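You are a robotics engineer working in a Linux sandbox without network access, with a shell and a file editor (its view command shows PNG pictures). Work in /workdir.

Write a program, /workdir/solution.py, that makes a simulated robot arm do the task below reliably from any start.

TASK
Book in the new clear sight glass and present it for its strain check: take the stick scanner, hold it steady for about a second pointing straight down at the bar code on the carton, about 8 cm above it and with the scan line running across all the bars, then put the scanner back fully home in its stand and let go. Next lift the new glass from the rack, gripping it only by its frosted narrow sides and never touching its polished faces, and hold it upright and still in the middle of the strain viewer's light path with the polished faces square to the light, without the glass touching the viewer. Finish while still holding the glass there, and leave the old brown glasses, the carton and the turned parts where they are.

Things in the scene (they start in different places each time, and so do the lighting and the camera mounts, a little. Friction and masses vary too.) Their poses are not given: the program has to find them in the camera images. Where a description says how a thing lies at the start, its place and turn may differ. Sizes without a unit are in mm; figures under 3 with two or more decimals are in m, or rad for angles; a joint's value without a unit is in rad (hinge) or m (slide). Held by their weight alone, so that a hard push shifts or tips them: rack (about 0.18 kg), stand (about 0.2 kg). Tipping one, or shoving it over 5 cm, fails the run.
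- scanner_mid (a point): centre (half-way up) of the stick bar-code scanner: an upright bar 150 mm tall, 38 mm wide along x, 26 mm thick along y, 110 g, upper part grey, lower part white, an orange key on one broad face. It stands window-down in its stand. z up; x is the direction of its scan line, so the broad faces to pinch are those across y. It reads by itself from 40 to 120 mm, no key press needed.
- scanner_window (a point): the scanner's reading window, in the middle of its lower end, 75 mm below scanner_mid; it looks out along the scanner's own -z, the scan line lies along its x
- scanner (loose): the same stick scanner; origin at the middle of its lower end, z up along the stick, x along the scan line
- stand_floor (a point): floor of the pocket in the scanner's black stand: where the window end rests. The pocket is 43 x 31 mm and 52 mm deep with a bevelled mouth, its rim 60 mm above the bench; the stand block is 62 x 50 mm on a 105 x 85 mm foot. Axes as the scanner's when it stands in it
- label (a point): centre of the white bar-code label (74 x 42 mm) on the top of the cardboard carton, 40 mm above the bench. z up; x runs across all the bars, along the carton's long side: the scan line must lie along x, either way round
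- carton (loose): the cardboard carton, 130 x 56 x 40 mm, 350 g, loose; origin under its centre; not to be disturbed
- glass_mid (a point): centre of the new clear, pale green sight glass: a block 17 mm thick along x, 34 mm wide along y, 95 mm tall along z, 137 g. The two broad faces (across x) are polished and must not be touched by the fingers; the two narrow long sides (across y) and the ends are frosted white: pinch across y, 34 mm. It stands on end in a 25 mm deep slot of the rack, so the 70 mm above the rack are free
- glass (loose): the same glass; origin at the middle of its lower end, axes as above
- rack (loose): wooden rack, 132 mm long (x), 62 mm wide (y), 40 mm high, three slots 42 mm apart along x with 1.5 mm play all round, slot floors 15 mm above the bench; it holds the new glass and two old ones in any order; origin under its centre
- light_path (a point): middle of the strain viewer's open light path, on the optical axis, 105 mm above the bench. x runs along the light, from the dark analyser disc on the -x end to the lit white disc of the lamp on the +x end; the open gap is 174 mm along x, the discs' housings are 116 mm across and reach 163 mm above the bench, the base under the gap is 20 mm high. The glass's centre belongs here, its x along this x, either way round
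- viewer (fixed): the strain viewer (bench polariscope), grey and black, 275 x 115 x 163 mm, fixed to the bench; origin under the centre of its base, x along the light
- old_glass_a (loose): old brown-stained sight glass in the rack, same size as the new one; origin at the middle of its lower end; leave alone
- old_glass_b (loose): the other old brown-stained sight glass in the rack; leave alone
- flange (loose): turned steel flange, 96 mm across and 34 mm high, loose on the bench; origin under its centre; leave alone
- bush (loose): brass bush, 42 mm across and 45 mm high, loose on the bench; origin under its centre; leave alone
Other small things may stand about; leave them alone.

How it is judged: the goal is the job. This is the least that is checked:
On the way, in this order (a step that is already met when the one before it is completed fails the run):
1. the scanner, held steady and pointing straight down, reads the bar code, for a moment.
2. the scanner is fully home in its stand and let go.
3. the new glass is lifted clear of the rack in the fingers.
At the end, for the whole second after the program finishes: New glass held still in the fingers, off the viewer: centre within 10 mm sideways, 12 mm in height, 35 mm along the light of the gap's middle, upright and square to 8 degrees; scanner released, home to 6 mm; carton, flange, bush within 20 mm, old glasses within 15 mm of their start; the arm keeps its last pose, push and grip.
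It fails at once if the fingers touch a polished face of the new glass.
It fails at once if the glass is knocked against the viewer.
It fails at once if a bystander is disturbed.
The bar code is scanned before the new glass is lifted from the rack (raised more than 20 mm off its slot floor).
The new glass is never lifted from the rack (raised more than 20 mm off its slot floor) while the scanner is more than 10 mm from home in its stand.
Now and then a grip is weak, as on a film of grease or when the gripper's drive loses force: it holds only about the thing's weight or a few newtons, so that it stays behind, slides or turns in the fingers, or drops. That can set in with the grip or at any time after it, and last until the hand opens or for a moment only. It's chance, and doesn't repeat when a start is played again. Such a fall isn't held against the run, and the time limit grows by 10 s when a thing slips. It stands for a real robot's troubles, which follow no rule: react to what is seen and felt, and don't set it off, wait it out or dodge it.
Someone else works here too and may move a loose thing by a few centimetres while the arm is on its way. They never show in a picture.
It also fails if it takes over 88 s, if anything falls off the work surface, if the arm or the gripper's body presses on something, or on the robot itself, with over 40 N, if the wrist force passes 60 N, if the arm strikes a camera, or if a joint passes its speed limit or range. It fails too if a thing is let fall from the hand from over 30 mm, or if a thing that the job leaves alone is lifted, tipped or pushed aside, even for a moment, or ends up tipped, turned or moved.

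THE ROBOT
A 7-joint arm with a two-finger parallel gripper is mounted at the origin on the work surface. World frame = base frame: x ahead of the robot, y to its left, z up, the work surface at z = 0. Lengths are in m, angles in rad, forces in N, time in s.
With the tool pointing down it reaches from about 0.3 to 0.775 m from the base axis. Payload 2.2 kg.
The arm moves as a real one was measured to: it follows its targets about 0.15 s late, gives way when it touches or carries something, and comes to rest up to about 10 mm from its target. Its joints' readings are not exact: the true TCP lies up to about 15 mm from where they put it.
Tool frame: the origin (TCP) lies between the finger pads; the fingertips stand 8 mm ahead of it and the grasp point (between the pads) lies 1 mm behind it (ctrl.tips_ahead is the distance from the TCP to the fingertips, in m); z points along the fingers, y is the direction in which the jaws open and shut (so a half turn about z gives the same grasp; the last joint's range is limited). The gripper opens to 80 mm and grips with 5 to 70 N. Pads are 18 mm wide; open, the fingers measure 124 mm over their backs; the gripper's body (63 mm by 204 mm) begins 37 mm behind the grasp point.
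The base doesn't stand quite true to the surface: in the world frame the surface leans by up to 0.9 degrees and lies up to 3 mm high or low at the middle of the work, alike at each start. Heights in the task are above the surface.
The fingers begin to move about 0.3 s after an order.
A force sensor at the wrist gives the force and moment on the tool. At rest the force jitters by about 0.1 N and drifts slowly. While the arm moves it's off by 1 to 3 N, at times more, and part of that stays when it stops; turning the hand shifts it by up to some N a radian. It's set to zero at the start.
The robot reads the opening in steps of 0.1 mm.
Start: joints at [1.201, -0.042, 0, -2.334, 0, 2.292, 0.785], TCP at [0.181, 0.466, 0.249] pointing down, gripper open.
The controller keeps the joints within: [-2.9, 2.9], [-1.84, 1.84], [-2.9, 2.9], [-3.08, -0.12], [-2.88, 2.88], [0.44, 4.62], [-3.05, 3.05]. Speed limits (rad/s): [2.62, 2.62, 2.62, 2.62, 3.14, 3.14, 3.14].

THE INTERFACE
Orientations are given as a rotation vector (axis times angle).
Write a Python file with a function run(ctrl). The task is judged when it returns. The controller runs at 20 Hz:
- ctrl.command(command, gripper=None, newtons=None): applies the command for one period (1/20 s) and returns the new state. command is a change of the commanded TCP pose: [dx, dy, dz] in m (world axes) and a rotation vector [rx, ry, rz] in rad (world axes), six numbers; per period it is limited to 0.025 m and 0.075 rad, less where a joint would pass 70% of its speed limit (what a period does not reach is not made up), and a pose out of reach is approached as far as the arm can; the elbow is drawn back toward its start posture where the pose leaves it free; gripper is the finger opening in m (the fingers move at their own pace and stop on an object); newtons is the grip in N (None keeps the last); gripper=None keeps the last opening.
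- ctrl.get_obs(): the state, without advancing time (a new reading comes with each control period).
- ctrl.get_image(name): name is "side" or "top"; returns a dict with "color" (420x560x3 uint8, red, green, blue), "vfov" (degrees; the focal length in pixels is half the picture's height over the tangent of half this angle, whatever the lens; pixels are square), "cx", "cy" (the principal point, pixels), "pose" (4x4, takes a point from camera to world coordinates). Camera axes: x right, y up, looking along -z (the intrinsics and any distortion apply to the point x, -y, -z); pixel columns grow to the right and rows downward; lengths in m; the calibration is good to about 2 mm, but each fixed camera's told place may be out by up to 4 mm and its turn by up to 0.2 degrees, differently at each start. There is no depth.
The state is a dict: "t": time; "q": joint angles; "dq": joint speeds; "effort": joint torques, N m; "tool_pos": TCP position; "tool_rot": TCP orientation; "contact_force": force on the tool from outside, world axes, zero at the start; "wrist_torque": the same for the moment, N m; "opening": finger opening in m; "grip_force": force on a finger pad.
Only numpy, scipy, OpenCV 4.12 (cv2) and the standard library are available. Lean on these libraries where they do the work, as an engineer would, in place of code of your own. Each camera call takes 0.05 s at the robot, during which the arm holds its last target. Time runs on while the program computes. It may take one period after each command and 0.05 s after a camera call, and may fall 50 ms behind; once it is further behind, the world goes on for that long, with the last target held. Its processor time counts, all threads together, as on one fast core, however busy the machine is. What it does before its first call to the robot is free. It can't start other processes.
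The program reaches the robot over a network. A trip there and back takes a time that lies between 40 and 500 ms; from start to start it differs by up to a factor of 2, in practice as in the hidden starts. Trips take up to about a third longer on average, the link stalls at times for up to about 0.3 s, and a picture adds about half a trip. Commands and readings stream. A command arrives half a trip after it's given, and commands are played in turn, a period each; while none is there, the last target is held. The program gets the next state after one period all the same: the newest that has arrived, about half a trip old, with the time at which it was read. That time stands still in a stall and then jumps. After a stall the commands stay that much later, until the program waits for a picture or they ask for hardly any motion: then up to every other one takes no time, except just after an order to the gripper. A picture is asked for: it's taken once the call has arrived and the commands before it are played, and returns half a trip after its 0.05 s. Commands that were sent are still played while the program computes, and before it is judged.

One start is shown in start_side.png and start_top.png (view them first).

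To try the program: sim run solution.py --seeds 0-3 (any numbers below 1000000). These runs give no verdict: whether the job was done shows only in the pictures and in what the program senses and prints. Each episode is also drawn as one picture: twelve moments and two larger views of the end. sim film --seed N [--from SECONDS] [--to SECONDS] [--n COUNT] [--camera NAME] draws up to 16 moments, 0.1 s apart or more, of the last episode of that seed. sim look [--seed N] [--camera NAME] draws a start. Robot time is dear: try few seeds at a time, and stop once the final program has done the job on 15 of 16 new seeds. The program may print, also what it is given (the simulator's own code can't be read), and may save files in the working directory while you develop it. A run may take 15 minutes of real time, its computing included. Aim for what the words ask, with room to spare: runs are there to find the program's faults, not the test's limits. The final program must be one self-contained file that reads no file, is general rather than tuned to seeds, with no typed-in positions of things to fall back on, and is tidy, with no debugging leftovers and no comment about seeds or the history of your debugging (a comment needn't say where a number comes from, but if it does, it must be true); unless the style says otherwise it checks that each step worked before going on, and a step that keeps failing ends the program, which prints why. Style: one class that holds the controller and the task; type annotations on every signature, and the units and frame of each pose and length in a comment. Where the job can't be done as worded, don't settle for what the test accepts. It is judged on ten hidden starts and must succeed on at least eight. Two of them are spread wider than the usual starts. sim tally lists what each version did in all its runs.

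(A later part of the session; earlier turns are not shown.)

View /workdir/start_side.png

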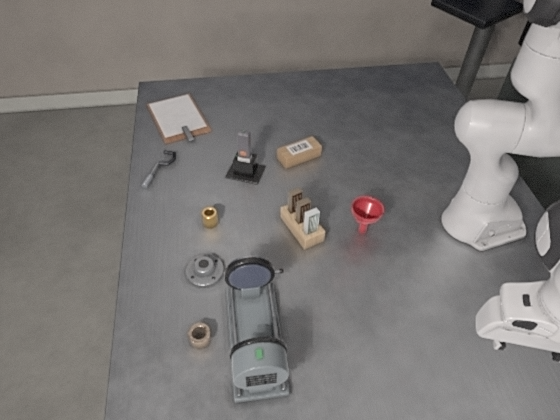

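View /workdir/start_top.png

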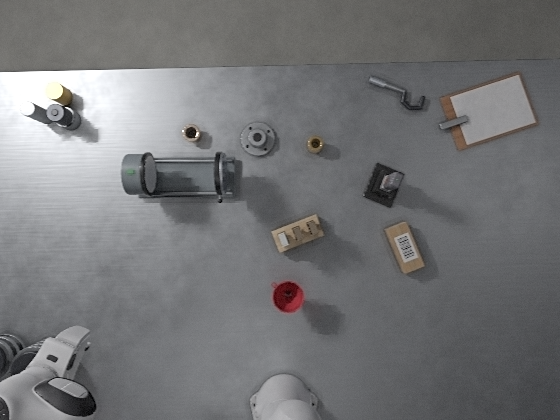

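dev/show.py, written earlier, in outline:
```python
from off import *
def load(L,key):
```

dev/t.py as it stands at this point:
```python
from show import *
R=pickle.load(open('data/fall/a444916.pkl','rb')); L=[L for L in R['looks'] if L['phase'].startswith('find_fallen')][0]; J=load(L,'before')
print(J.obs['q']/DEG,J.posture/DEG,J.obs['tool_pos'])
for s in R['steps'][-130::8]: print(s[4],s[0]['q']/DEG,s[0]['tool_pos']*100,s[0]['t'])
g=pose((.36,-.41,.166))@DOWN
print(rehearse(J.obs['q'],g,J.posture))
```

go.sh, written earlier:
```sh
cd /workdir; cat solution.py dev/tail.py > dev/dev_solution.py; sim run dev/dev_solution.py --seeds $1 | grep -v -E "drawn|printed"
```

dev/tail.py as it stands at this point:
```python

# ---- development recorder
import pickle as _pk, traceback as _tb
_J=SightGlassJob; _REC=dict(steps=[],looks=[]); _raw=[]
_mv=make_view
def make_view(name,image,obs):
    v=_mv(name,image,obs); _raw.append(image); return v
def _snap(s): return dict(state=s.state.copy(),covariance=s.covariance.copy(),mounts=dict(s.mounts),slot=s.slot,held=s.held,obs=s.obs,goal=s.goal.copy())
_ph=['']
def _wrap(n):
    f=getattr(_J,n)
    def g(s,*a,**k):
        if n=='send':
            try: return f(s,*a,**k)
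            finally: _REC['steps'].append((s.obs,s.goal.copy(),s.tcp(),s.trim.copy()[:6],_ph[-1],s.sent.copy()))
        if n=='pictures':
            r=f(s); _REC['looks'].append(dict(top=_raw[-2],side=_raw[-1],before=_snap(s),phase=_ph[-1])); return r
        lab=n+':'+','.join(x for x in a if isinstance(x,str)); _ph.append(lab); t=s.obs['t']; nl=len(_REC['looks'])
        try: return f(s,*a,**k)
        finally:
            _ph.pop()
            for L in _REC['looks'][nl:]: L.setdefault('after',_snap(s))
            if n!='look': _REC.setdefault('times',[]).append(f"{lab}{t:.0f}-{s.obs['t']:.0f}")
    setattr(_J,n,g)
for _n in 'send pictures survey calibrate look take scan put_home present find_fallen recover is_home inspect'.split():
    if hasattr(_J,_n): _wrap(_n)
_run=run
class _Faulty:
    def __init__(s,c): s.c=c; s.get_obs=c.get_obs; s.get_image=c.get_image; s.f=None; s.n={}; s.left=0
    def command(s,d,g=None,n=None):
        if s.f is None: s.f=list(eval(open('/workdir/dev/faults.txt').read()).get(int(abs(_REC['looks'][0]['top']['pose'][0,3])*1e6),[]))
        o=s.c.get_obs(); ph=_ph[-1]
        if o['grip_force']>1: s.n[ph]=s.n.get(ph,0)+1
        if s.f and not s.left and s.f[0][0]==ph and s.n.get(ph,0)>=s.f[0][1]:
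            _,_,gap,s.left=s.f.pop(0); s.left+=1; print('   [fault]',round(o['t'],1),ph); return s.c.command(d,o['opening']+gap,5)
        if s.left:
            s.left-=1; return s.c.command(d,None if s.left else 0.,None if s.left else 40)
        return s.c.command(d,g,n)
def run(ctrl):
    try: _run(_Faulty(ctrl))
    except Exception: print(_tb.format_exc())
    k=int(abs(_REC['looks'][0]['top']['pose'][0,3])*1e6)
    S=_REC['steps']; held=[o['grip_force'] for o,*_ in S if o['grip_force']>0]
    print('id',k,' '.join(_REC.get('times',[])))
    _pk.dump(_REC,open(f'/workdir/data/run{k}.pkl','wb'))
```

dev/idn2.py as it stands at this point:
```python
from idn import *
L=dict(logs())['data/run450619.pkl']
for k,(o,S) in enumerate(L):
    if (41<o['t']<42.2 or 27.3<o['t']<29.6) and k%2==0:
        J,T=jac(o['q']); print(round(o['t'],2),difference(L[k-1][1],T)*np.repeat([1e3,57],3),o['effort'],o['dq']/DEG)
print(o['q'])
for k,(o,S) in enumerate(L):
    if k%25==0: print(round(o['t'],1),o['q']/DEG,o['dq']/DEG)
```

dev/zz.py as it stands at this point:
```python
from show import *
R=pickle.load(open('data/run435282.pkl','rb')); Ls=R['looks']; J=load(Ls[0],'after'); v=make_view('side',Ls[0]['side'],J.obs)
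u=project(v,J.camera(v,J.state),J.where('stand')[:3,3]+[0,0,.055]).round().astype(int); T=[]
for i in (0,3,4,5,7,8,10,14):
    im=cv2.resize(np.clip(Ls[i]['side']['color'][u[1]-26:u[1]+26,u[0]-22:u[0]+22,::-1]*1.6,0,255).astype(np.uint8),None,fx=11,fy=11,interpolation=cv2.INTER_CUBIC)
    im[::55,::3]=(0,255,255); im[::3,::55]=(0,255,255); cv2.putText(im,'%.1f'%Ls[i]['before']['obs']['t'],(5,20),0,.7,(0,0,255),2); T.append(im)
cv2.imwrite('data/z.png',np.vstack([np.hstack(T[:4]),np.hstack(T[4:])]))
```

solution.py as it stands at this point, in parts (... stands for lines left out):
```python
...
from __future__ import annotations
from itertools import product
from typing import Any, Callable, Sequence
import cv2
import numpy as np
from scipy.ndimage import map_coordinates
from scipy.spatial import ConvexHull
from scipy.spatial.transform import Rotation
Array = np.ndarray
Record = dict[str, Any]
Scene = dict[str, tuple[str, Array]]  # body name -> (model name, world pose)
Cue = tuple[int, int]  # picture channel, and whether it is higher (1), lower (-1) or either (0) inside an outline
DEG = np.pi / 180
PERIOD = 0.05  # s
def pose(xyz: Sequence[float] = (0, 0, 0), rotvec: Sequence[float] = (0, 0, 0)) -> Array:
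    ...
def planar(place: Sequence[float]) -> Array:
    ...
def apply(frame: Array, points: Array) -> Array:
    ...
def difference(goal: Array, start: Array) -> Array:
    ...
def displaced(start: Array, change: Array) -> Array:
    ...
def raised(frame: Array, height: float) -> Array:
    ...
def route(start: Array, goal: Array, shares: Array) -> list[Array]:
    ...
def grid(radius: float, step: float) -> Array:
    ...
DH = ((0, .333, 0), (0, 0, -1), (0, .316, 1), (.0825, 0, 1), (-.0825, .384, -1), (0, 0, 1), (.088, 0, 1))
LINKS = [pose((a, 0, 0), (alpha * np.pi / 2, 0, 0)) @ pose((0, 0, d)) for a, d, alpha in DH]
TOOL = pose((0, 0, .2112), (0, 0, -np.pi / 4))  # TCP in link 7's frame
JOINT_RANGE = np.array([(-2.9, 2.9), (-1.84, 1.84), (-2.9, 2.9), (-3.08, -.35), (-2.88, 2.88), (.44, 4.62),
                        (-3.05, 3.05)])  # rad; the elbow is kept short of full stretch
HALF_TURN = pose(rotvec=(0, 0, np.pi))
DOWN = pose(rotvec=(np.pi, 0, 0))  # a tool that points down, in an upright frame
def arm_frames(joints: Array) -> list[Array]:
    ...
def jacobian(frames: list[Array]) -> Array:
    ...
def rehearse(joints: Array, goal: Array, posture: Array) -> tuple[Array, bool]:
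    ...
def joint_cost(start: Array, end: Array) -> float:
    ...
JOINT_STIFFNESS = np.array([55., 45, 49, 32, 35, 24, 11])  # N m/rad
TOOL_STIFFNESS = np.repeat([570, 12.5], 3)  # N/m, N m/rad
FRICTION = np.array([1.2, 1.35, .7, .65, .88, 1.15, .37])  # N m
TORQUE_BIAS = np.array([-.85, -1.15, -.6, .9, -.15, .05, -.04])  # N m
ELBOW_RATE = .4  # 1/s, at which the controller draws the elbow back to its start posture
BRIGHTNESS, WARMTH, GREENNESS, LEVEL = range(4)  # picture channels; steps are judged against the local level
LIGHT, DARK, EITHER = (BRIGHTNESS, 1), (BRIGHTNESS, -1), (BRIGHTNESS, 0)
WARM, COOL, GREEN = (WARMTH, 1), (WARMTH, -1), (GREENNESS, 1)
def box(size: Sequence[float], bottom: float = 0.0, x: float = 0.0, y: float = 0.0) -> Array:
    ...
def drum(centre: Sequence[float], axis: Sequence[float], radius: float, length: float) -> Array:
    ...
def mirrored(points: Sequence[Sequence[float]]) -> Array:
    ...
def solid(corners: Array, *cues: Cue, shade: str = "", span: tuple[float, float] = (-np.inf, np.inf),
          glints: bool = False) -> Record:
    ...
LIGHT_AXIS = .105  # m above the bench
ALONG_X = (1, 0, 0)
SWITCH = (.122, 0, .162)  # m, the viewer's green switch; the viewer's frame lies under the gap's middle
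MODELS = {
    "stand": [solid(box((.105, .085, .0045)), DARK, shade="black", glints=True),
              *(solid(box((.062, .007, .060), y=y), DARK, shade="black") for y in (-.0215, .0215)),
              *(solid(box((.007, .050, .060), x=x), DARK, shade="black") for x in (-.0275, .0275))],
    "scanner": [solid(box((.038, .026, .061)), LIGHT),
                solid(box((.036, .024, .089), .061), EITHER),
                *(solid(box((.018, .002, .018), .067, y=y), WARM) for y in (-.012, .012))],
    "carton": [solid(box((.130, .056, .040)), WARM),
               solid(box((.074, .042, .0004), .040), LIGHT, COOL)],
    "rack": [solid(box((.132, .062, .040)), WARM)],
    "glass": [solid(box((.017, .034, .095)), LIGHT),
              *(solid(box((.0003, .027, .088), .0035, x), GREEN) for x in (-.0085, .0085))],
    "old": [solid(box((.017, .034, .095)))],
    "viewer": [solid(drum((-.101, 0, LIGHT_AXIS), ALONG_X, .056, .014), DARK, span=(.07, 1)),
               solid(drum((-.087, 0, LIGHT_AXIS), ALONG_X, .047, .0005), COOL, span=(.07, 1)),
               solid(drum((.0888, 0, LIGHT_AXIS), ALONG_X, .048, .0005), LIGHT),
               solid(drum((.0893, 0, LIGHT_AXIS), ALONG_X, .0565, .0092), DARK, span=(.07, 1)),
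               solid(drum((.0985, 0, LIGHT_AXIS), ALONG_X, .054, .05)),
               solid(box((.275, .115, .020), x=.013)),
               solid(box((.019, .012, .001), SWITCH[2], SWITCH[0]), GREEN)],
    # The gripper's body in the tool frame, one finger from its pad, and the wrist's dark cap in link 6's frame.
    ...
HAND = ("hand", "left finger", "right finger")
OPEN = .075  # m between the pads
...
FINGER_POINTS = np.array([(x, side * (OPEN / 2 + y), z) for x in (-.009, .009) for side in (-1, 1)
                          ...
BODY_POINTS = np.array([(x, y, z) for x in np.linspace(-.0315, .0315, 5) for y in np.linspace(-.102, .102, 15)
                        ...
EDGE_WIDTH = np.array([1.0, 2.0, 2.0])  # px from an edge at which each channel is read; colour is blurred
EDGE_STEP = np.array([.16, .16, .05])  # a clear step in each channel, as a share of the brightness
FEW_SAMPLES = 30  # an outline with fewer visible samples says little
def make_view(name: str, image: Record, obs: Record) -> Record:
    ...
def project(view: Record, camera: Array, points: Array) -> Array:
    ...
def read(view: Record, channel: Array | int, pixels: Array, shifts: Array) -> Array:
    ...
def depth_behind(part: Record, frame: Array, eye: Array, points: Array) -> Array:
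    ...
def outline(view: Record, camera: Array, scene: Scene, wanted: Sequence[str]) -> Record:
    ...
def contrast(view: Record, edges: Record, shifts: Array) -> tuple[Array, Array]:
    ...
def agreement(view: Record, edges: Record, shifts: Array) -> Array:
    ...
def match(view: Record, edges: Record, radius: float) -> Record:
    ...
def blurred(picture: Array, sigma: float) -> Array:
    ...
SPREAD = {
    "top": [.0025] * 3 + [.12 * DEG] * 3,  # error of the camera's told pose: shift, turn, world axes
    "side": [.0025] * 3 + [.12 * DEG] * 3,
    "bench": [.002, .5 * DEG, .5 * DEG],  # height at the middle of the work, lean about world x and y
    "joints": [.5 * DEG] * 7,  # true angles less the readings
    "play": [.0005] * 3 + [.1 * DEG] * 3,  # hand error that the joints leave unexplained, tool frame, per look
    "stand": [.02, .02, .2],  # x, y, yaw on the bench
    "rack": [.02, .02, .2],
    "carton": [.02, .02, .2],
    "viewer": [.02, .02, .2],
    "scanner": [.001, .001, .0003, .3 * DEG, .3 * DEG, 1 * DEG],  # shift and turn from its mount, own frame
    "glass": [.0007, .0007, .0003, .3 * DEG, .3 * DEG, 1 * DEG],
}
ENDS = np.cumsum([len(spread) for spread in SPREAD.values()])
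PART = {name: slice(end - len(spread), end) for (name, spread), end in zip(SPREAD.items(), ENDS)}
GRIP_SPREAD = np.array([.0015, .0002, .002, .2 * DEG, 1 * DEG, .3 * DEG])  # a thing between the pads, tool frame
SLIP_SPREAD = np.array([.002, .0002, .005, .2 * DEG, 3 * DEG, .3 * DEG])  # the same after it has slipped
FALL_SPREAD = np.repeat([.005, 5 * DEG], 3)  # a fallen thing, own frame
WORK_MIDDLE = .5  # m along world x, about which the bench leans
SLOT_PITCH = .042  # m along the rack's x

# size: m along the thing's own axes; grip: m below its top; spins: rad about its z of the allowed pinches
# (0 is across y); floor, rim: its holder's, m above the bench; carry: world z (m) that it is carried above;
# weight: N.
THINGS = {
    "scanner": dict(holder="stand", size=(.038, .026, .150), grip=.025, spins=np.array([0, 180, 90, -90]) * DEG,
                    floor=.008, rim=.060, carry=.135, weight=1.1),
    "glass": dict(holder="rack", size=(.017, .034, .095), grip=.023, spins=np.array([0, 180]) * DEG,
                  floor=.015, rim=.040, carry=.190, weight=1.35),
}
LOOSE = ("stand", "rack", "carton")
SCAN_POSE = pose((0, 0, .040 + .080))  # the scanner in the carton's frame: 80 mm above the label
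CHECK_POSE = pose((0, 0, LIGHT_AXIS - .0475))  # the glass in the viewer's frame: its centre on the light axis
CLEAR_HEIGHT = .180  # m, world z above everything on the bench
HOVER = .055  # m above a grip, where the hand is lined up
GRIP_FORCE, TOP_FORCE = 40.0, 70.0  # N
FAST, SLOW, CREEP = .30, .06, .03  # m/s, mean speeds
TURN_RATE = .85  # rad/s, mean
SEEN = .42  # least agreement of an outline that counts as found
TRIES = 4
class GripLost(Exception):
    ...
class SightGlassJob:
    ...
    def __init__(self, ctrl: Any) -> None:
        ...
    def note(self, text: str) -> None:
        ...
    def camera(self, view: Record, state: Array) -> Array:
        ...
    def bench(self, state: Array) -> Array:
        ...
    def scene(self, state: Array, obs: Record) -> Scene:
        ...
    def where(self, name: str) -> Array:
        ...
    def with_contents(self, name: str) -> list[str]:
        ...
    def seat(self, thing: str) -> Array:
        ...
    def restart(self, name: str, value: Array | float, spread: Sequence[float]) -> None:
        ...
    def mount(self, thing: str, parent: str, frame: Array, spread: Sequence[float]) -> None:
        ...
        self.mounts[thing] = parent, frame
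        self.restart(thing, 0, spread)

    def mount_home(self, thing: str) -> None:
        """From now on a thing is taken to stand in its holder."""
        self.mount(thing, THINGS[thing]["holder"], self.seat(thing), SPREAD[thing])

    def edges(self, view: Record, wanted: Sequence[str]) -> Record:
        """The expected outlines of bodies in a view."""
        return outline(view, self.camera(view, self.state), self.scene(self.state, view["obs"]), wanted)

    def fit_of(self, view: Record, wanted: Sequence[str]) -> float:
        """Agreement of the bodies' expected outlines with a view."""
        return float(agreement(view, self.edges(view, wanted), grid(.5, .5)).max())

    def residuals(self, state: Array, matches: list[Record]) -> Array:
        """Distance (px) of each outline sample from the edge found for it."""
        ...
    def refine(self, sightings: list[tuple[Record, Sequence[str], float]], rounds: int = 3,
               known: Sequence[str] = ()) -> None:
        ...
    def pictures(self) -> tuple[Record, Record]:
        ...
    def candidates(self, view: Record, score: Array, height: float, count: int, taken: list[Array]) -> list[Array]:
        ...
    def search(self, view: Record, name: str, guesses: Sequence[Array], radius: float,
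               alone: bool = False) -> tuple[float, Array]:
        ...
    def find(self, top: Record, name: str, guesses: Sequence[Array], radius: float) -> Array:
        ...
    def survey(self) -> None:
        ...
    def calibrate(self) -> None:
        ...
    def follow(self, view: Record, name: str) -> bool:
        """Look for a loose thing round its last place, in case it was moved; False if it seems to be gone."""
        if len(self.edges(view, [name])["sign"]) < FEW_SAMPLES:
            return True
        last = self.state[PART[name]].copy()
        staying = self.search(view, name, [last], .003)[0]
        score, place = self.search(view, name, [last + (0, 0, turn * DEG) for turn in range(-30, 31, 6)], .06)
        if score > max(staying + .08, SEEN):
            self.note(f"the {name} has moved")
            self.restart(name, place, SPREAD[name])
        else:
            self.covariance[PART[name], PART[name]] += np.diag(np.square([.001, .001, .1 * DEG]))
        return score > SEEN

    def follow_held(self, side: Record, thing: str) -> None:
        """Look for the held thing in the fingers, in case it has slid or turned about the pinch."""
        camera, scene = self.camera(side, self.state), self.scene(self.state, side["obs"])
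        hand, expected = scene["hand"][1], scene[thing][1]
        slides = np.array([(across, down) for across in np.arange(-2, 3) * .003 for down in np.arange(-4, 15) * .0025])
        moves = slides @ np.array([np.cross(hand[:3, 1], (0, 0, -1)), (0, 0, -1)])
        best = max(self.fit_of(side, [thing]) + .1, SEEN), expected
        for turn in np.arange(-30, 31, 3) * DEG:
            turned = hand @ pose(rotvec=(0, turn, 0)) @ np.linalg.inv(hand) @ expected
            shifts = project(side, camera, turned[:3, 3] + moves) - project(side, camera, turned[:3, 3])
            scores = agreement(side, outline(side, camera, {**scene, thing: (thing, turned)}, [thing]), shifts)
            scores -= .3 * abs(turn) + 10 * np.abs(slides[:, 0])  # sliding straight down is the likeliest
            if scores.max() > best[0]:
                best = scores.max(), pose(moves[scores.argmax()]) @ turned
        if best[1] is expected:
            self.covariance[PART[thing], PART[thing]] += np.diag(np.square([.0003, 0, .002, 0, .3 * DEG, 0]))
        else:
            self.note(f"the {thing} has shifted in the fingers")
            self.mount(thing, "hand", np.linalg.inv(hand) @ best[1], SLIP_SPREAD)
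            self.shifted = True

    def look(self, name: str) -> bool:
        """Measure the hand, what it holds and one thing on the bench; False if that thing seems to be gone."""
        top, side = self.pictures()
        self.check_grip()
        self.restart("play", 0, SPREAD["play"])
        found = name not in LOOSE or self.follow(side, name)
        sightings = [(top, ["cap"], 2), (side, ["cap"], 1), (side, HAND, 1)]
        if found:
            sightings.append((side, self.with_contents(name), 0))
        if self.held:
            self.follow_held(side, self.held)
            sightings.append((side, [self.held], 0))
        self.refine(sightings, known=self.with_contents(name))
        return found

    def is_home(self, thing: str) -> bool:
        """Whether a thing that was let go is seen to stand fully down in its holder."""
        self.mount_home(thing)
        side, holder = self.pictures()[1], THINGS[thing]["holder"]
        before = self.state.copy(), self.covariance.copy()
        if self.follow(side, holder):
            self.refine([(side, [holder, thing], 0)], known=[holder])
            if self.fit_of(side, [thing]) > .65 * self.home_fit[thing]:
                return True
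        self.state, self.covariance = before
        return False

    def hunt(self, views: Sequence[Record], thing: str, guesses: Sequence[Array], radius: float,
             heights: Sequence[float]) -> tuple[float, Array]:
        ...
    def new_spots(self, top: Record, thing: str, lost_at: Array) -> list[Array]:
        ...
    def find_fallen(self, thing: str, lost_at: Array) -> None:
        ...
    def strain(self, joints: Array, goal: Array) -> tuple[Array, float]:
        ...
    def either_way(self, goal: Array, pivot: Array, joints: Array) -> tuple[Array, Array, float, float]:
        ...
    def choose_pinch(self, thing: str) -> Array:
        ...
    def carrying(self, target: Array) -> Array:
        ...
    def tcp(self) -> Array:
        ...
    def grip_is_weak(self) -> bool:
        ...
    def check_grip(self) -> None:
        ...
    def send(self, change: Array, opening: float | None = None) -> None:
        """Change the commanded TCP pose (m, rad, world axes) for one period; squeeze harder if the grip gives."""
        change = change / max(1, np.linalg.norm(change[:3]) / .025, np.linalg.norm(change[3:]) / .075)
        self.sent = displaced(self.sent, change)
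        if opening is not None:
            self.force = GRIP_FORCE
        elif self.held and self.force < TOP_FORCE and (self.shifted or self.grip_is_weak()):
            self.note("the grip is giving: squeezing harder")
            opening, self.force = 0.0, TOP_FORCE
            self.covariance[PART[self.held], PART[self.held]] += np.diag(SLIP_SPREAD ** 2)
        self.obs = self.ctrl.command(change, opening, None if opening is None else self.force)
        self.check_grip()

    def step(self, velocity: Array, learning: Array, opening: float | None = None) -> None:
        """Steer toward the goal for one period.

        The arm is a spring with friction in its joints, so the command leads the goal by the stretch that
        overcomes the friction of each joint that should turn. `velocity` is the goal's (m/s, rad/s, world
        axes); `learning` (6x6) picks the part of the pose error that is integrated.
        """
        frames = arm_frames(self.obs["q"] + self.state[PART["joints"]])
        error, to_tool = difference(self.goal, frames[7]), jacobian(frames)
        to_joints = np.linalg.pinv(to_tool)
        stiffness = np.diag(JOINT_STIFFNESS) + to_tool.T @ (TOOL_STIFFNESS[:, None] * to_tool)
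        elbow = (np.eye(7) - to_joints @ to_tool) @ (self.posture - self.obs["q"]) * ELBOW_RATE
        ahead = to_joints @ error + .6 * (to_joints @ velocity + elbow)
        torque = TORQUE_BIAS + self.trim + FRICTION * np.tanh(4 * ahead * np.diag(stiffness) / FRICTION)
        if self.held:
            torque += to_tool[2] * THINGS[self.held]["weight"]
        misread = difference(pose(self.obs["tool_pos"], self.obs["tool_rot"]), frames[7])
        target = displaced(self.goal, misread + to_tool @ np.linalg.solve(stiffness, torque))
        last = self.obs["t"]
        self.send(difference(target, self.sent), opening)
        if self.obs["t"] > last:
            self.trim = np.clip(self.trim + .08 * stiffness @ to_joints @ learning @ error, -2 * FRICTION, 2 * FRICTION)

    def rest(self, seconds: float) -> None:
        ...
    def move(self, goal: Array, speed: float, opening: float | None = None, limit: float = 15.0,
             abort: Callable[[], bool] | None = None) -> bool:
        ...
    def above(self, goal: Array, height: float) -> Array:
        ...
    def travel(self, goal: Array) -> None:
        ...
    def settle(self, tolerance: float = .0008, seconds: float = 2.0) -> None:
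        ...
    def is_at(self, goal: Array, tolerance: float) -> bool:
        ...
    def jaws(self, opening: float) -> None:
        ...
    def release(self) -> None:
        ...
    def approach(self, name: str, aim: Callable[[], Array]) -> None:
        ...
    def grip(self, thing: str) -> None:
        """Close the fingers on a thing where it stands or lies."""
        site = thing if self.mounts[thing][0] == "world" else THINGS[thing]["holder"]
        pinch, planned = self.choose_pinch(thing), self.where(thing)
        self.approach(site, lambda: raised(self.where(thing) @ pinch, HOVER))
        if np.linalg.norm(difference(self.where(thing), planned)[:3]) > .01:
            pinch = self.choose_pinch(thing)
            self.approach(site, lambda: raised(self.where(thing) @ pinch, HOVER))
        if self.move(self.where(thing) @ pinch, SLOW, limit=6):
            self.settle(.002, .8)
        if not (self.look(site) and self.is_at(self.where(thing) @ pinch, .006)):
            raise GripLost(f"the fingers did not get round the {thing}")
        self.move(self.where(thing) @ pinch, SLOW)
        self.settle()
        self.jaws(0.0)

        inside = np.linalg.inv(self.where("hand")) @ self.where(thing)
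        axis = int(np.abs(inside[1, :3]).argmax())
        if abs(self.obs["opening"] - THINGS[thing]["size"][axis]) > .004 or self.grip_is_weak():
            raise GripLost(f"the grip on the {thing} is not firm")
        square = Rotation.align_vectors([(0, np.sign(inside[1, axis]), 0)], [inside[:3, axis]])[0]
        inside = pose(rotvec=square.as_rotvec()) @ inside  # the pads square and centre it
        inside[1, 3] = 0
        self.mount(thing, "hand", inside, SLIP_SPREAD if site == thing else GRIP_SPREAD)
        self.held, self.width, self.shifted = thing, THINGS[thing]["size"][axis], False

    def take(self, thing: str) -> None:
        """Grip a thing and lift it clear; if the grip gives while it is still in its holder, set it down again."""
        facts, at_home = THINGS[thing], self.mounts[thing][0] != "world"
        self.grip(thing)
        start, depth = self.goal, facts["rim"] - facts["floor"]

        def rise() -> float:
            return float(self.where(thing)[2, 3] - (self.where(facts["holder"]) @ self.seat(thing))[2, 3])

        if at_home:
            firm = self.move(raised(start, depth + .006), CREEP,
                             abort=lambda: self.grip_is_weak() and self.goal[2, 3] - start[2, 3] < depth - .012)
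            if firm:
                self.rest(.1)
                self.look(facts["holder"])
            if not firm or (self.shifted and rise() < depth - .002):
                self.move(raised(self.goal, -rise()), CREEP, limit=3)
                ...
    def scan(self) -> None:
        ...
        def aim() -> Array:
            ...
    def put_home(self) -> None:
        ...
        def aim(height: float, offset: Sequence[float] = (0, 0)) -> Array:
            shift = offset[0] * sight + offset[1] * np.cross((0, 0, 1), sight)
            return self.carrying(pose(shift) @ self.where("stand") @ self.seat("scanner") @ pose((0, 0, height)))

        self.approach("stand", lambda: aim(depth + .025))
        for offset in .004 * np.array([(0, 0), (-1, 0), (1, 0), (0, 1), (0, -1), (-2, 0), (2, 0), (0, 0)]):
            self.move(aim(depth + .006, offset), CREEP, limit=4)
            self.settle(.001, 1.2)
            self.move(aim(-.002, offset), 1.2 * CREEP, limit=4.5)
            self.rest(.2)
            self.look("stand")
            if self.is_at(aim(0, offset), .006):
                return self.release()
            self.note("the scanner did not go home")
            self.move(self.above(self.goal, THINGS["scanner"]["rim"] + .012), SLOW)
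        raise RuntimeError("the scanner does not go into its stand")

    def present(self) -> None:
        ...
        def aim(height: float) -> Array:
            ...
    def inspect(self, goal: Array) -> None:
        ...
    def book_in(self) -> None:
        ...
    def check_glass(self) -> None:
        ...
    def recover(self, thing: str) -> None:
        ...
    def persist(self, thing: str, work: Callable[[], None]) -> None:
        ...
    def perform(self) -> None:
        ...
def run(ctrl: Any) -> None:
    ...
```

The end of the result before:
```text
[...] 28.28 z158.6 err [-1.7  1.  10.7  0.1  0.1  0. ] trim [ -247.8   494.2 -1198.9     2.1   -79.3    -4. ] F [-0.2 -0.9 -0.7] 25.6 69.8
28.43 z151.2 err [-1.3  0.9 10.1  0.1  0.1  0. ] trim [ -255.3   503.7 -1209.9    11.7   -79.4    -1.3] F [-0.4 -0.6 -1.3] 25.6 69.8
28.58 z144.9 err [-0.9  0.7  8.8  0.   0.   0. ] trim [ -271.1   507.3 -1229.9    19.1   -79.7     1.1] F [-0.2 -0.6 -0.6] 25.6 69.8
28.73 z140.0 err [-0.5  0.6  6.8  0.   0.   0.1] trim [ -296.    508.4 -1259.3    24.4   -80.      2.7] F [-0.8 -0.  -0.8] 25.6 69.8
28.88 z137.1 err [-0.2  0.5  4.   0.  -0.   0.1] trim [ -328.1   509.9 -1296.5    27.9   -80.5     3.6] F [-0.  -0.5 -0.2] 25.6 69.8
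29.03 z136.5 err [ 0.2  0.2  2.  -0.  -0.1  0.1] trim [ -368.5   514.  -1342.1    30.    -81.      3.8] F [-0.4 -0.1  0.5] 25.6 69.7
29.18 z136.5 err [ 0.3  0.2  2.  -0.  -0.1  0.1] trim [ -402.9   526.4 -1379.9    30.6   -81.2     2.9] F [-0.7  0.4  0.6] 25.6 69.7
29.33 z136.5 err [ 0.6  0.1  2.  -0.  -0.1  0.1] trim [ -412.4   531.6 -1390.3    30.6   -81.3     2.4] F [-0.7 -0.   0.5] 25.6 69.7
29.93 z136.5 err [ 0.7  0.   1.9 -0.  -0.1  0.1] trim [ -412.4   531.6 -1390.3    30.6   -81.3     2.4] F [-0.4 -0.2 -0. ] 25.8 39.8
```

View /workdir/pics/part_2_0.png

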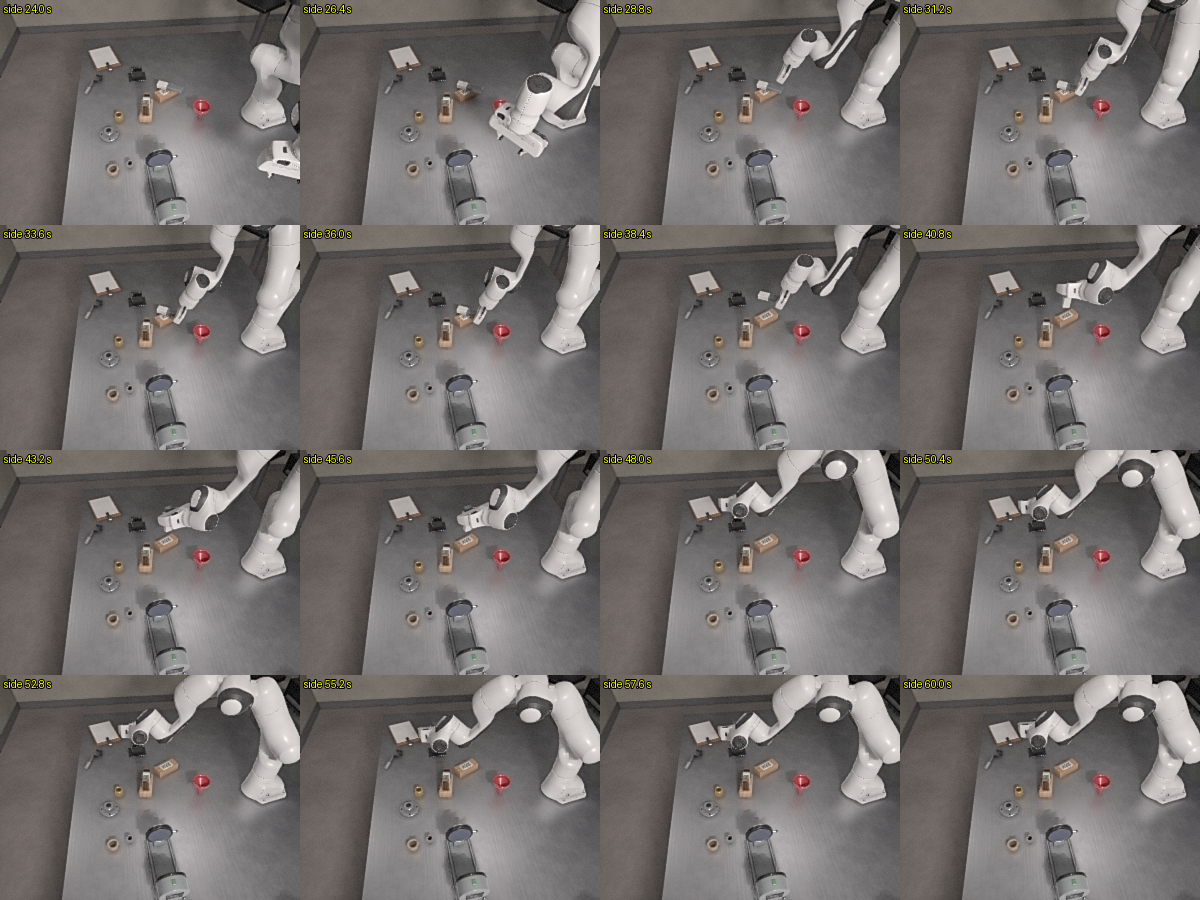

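```bash
cd /workdir && export OMP_NUM_THREADS=1; cat > dev/t.py <<'E'
from show import *
for k in (450619,435282,444916,435869,444313,472347,432804):
    R=pickle.load(open(f'data/run{k}.pkl','rb')); out=[]
    for L in R['looks'][1:]:
        J=load(L,'before')
        if J.held: out.append((round(J.obs['t']),J.held[0],len(J.edges(make_view('side',L['side'],J.obs),[J.held])['sign'])))
    print(k,out)
import solution
MODELS['cap'].append(solid(drum((0,0,-.06),(0,0,1),.05,.14),EITHER))
MODELS['hand'][1]=solid(drum((0, 0, -.28), (0, 0, 1), .047, .17),EITHER)
R=pickle.load(open('data/run450619.pkl','rb')); T=[]
for L in [R['looks'][i] for i in (1,6,8,10,12,14)]:
    J=load(L,'after'); T.append(draw(J,L,'side',J.where('cap')[:3,3],80,3))
cv2.imwrite('data/z.png',np.vstack([np.hstack(T[:3]),np.hstack(T[3:])]))
E
python3 dev/t.py
```

View /workdir/data/z.png

```text
450619 [(14, 's', 96), (38, 's', 97), (43, 's', 54), (45, 's', 54), (48, 's', 24), (52, 's', 20), (54, 's', 20), (58, 's', 22), (62, 's', 13), (67, 's', 13), (72, 's', 12), (76, 's', 12), (81, 's', 11)]
435282 [(14, 's', 94), (17, 's', 97), (19, 's', 98), (22, 's', 99), (26, 's', 94), (30, 's', 62), (42, 'g', 63), (44, 'g', 114), (48, 'g', 86), (50, 'g', 87)]
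444916 [(16, 's', 94), (21, 's', 89), (43, 's', 90), (44, 's', 88), (47, 's', 88), (51, 's', 93), (55, 's', 59), (68, 'g', 86), (70, 'g', 103), (74, 'g', 94), (75, 'g', 93)]
435869 [(18, 's', 105), (20, 's', 94), (24, 's', 96), (27, 's', 98), (44, 'g', 97), (49, 'g', 88), (52, 'g', 88)]
444313 [(18, 's', 102), (21, 's', 102), (24, 's', 102), (28, 's', 98), (46, 'g', 98), (51, 'g', 91), (53, 'g', 90)]
472347 [(16, 's', 103), (19, 's', 89), (22, 's', 89), (25, 's', 97), (44, 'g', 101), (48, 'g', 93), (51, 'g', 91)]
432804 [(19, 's', 103), (22, 's', 101), (25, 's', 102), (29, 's', 97), (49, 'g', 96), (54, 'g', 88), (56, 'g', 88)]
```

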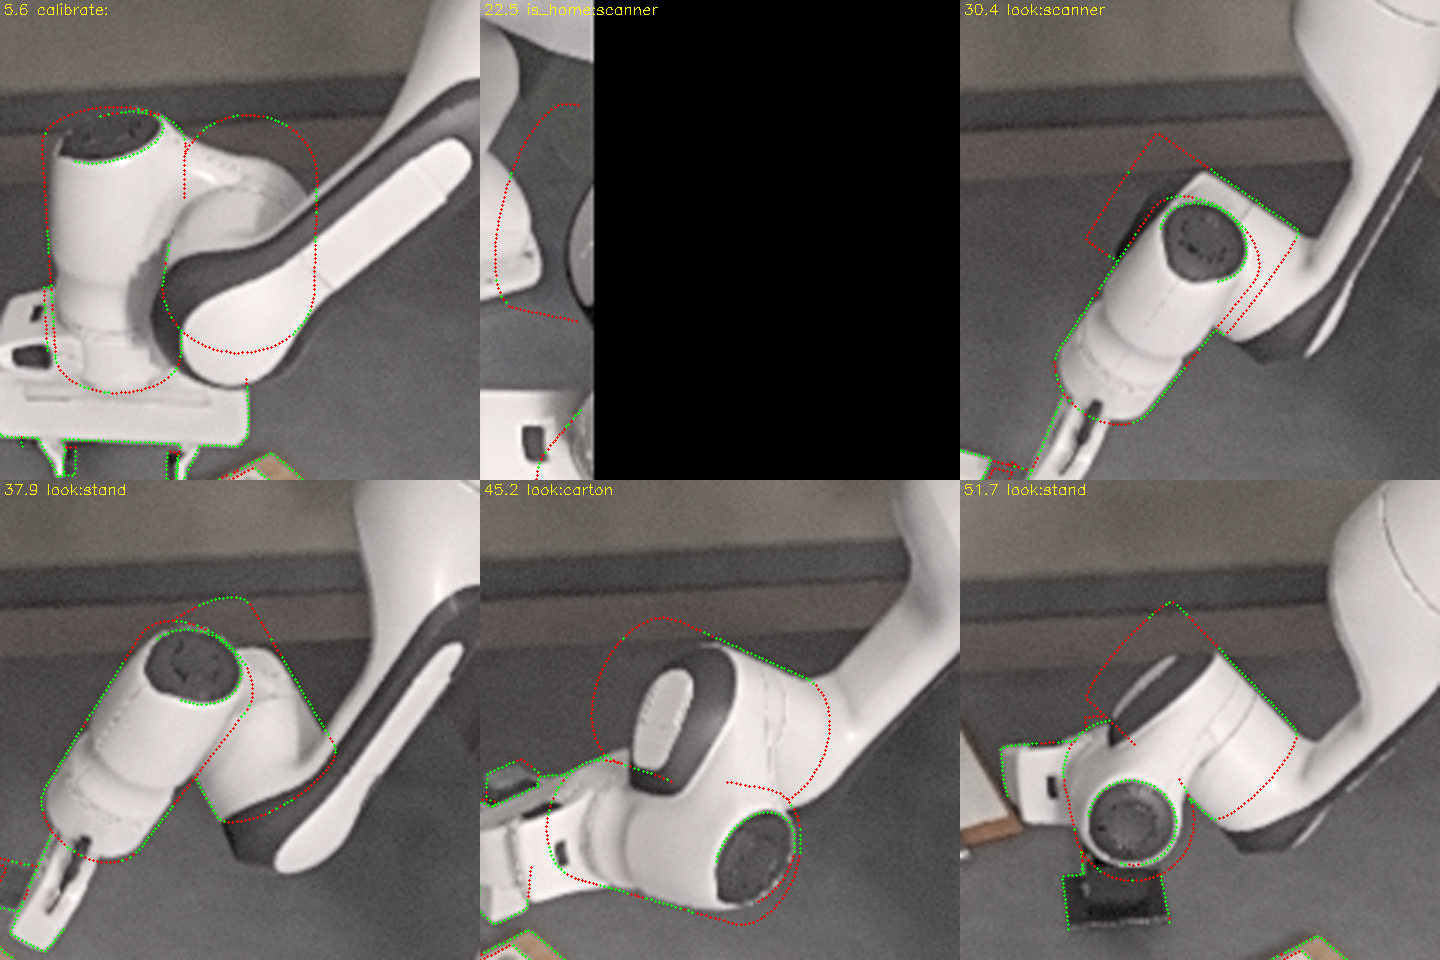

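```bash
cd /workdir && python3 - <<'E'
s=open('solution.py').read()
def rep(a,b):
    global s
    assert s.count(a)==1,(a,s.count(a)); s=s.replace(a,b)
rep('''GRIP_SPREAD = np.array([.0015, .0002, .002, .2 * DEG, 1 * DEG, .3 * DEG])  # a thing between the pads, tool frame
SLIP_SPREAD = np.array([.002, .0002, .005, .2 * DEG, 3 * DEG, .3 * DEG])  # the same after it has slipped
''','''# A thing between the pads: y runs across the pads and z along the thing.
GRIP_SPREAD = np.array([.0015, .0002, .002, .2 * DEG, 1 * DEG, .3 * DEG])  # just gripped
CREEP_SPREAD = np.array([.0003, 0, .002, 0, .3 * DEG, 0])  # added at each look
SLIP_SPREAD = np.array([.002, .0002, .005, .2 * DEG, 3 * DEG, .3 * DEG])  # after it has slipped
''')
rep('''    def edges(self, view''','''    def mount_held(self, frame: Array, spread: Array) -> None:
        """From now on the held thing is taken to sit at a pose in the tool frame."""
        self.mount(self.held, "hand", frame, np.zeros(6))
        self.loosen(spread)

    def loosen(self, spread: Array) -> None:
        """Become less sure, by a spread (m, rad), of how the held thing sits between the pads."""
        along, part = self.mounts[self.held][1][:3, 2], PART[self.held]
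        turn = np.kron(np.eye(2), pose(rotvec=(0, np.arctan2(along[0], along[2]), 0))[:3, :3])
        self.covariance[part, part] += turn @ np.diag(spread ** 2) @ turn.T

    def rise(self, thing: str, state: Array) -> float:
        """Height (m) of a thing's lower end above the floor of its holder."""
        scene = self.scene(state, self.obs)
        return float((np.linalg.inv(scene[THINGS[thing]["holder"]][1] @ self.seat(thing)) @ scene[thing][1])[2, 3])

    def felt_rise(self, thing: str, height: float) -> None:
        """Kalman update from a touch that tells a thing's height (m) above the floor of its holder."""
        expected = self.rise(thing, self.state)
        slopes = np.array([self.rise(thing, self.state + 1e-5 * unit) - expected for unit in np.eye(ENDS[-1])]) / 1e-5
        gain = self.covariance @ slopes / (slopes @ self.covariance @ slopes + .001 ** 2)
        self.state += gain * (height - expected)
        self.covariance -= np.outer(gain, slopes @ self.covariance)

    def edges(self, view''')
rep('''    def fit_of(self''','''    def shows(self, view: Record, name: str) -> bool:
        """Whether enough of a body's outline should be in sight to judge it by."""
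        return len(self.edges(view, [name])["sign"]) >= FEW_SAMPLES

    def fit_of(self''')
rep('''        if len(self.edges(view, [name])["sign"]) < FEW_SAMPLES:''','''        if not self.shows(view, name):''')
rep('''            self.covariance[PART[thing], PART[thing]] += np.diag(np.square([.0003, 0, .002, 0, .3 * DEG, 0]))''','''            self.loosen(CREEP_SPREAD)''')
rep('''self.mount(thing, "hand", np.linalg.inv(hand) @ best[1], SLIP_SPREAD)''','''self.mount_held(np.linalg.inv(hand) @ best[1], SLIP_SPREAD)''')
rep('''        if self.held:
            self.follow_held''','''        if self.held and self.shows(side, self.held):
            self.follow_held''')
rep('''            self.covariance[PART[self.held], PART[self.held]] += np.diag(SLIP_SPREAD ** 2)''','''            self.loosen(SLIP_SPREAD)''')
rep('''        self.mount(thing, "hand", inside, SLIP_SPREAD if site == thing else GRIP_SPREAD)
        self.held, self.width, self.shifted = thing, THINGS[thing]["size"][axis], False
''','''        self.held, self.width, self.shifted = thing, THINGS[thing]["size"][axis], False
        self.mount_held(inside, SLIP_SPREAD if site == thing else GRIP_SPREAD)
''')
rep('''
        def rise() -> float:
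            return float(self.where(thing)[2, 3] - (self.where(facts["holder"]) @ self.seat(thing))[2, 3])

''','')
rep('''            if not firm or (self.shifted and rise() < depth - .002):
                self.move(raised(self.goal, -rise()), CREEP, limit=3)''','''            rise = self.rise(thing, self.state)
            if not firm or (self.shifted and rise < depth - .002):
                self.move(raised(self.goal, -rise), CREEP, limit=3)''')
rep('''            self.note("the scanner did not go home")
''','''            self.note("the scanner did not go home")
            if depth + .002 < self.rise("scanner", self.state) < depth + .015:
                self.felt_rise("scanner", depth)
''')
rep('''            if self.fit_of(side, [thing]) > .65 * self.home_fit[thing]:''','''            if self.fit_of(side, [thing]) > .65 * self.home_fit[thing] and self.fit_of(side, [holder]) > SEEN:''')
rep('''            self.note(f"the {name} has moved")''','''            self.note(f"the {name} seems to have moved")''')
open('solution.py','w').write(s)
E
cat > dev/faults.txt <<'E'
{450619:[('scan:',24,.004,8)]}
E
bash dev/go.sh 0; bash dev/go.sh 30-35
```

```text
seed 0: ran (77.92 s, 5.74 s of it while the program computed)
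  peaks (forces smoothed over 0.04 s; joint_speed as a share of its limit): {'wrist_N': 12.32, 'joint_speed': 0.48}
       [fault] 15.1 scan:
    15.2 s: the grip is giving: squeezing harder
    16.1 s: the scanner has slipped out of the fingers
    49.7 s: the stand seems to have moved
    49.7 s: the scanner did not go home
    53.3 s: the scanner did not go home
    57.1 s: the stand seems to have moved
    57.1 s: the scanner did not go home
    60.6 s: the scanner did not go home
    64.3 s: the scanner did not go home
    68.1 s: the scanner did not go home
    72.1 s: the scanner did not go home
    75.9 s: the scanner did not go home
    stopped: the scanner does not go into its stand
    id 450619 survey:0-0 calibrate:0-5 take:scanner5-14 scan:14-16 is_home:scanner18-18 is_home:scanner22-22 find_fallen:scanner22-22 recover:scanner16-22 take:scanner22-37 scan:37-43 put_home:43-77
1 run
seed 30: ran (61.49 s, 4.55 s of it while the program computed)
  peaks (forces smoothed over 0.04 s; joint_speed as a share of its limit): {'wrist_N': 9.94, 'joint_speed': 0.51}
    12.3 s: the grip is giving: squeezing harder
    12.8 s: the grip on the scanner is giving
    36.5 s: the scanner did not go home
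    53.1 s: the grip is giving: squeezing harder
    done: the glass is held in the light path
    id 449338 survey:0-0 calibrate:0-5 take:scanner5-13 is_home:scanner15-15 recover:scanner13-15 take:scanner15-23 scan:23-29 put_home:29-43 is_home:scanner43-43 take:glass43-54 present:54-60
seed 31: ran (50.95 s, 4.1 s of it while the program computed)
  peaks (forces smoothed over 0.04 s; joint_speed as a share of its limit): {'wrist_N': 4.53, 'joint_speed': 0.36}
    done: the glass is held in the light path
    id 445034 survey:0-0 calibrate:0-5 take:scanner5-15 scan:15-23 put_home:23-33 is_home:scanner33-33 take:glass33-45 present:45-49
seed 32: ran (48.5 s, 4.25 s of it while the program computed)
  peaks (forces smoothed over 0.04 s; joint_speed as a share of its limit): {'wrist_N': 4.75, 'joint_speed': 0.5}
    done: the glass is held in the light path
    id 459938 survey:0-0 calibrate:0-5 take:scanner5-14 scan:14-21 put_home:21-31 is_home:scanner31-31 take:glass31-42 present:42-47
seed 33: ran (68.97 s, 4.94 s of it while the program computed)
  peaks (forces smoothed over 0.04 s; joint_speed as a share of its limit): {'wrist_N': 14.51, 'joint_speed': 0.33}
    12.5 s: the grip is giving: squeezing harder
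    13.6 s: the grip on the scanner is giving
    34.3 s: the scanner did not go home
    48.4 s: the grip is giving: squeezing harder
    48.9 s: the grip on the glass is giving
    done: the glass is held in the light path
    id 465384 survey:0-0 calibrate:0-5 take:scanner5-14 is_home:scanner16-16 recover:scanner14-16 take:scanner16-23 scan:23-28 put_home:28-40 is_home:scanner40-40 take:glass40-49 is_home:glass51-51 recover:glass49-51 take:glass51-59 present:59-67
seed 34: ran (50.33 s, 3.83 s of it while the program computed)
  peaks (forces smoothed over 0.04 s; joint_speed as a share of its limit): {'wrist_N': 7.46, 'joint_speed': 0.44}
    done: the glass is held in the light path
    id 446634 survey:0-0 calibrate:0-4 take:scanner4-15 scan:15-21 put_home:21-31 is_home:scanner31-31 take:glass31-43 present:43-49
seed 35: ran (53.59 s, 3.74 s of it while the program computed)
  peaks (forces smoothed over 0.04 s; joint_speed as a share of its limit): {'wrist_N': 7.95, 'joint_speed': 0.46}
    27.6 s: the scanner did not go home
    done: the glass is held in the light path
    id 461492 survey:0-0 calibrate:0-5 take:scanner5-15 scan:15-21 put_home:21-34 is_home:scanner34-34 take:glass34-46 present:46-52
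6 run
```

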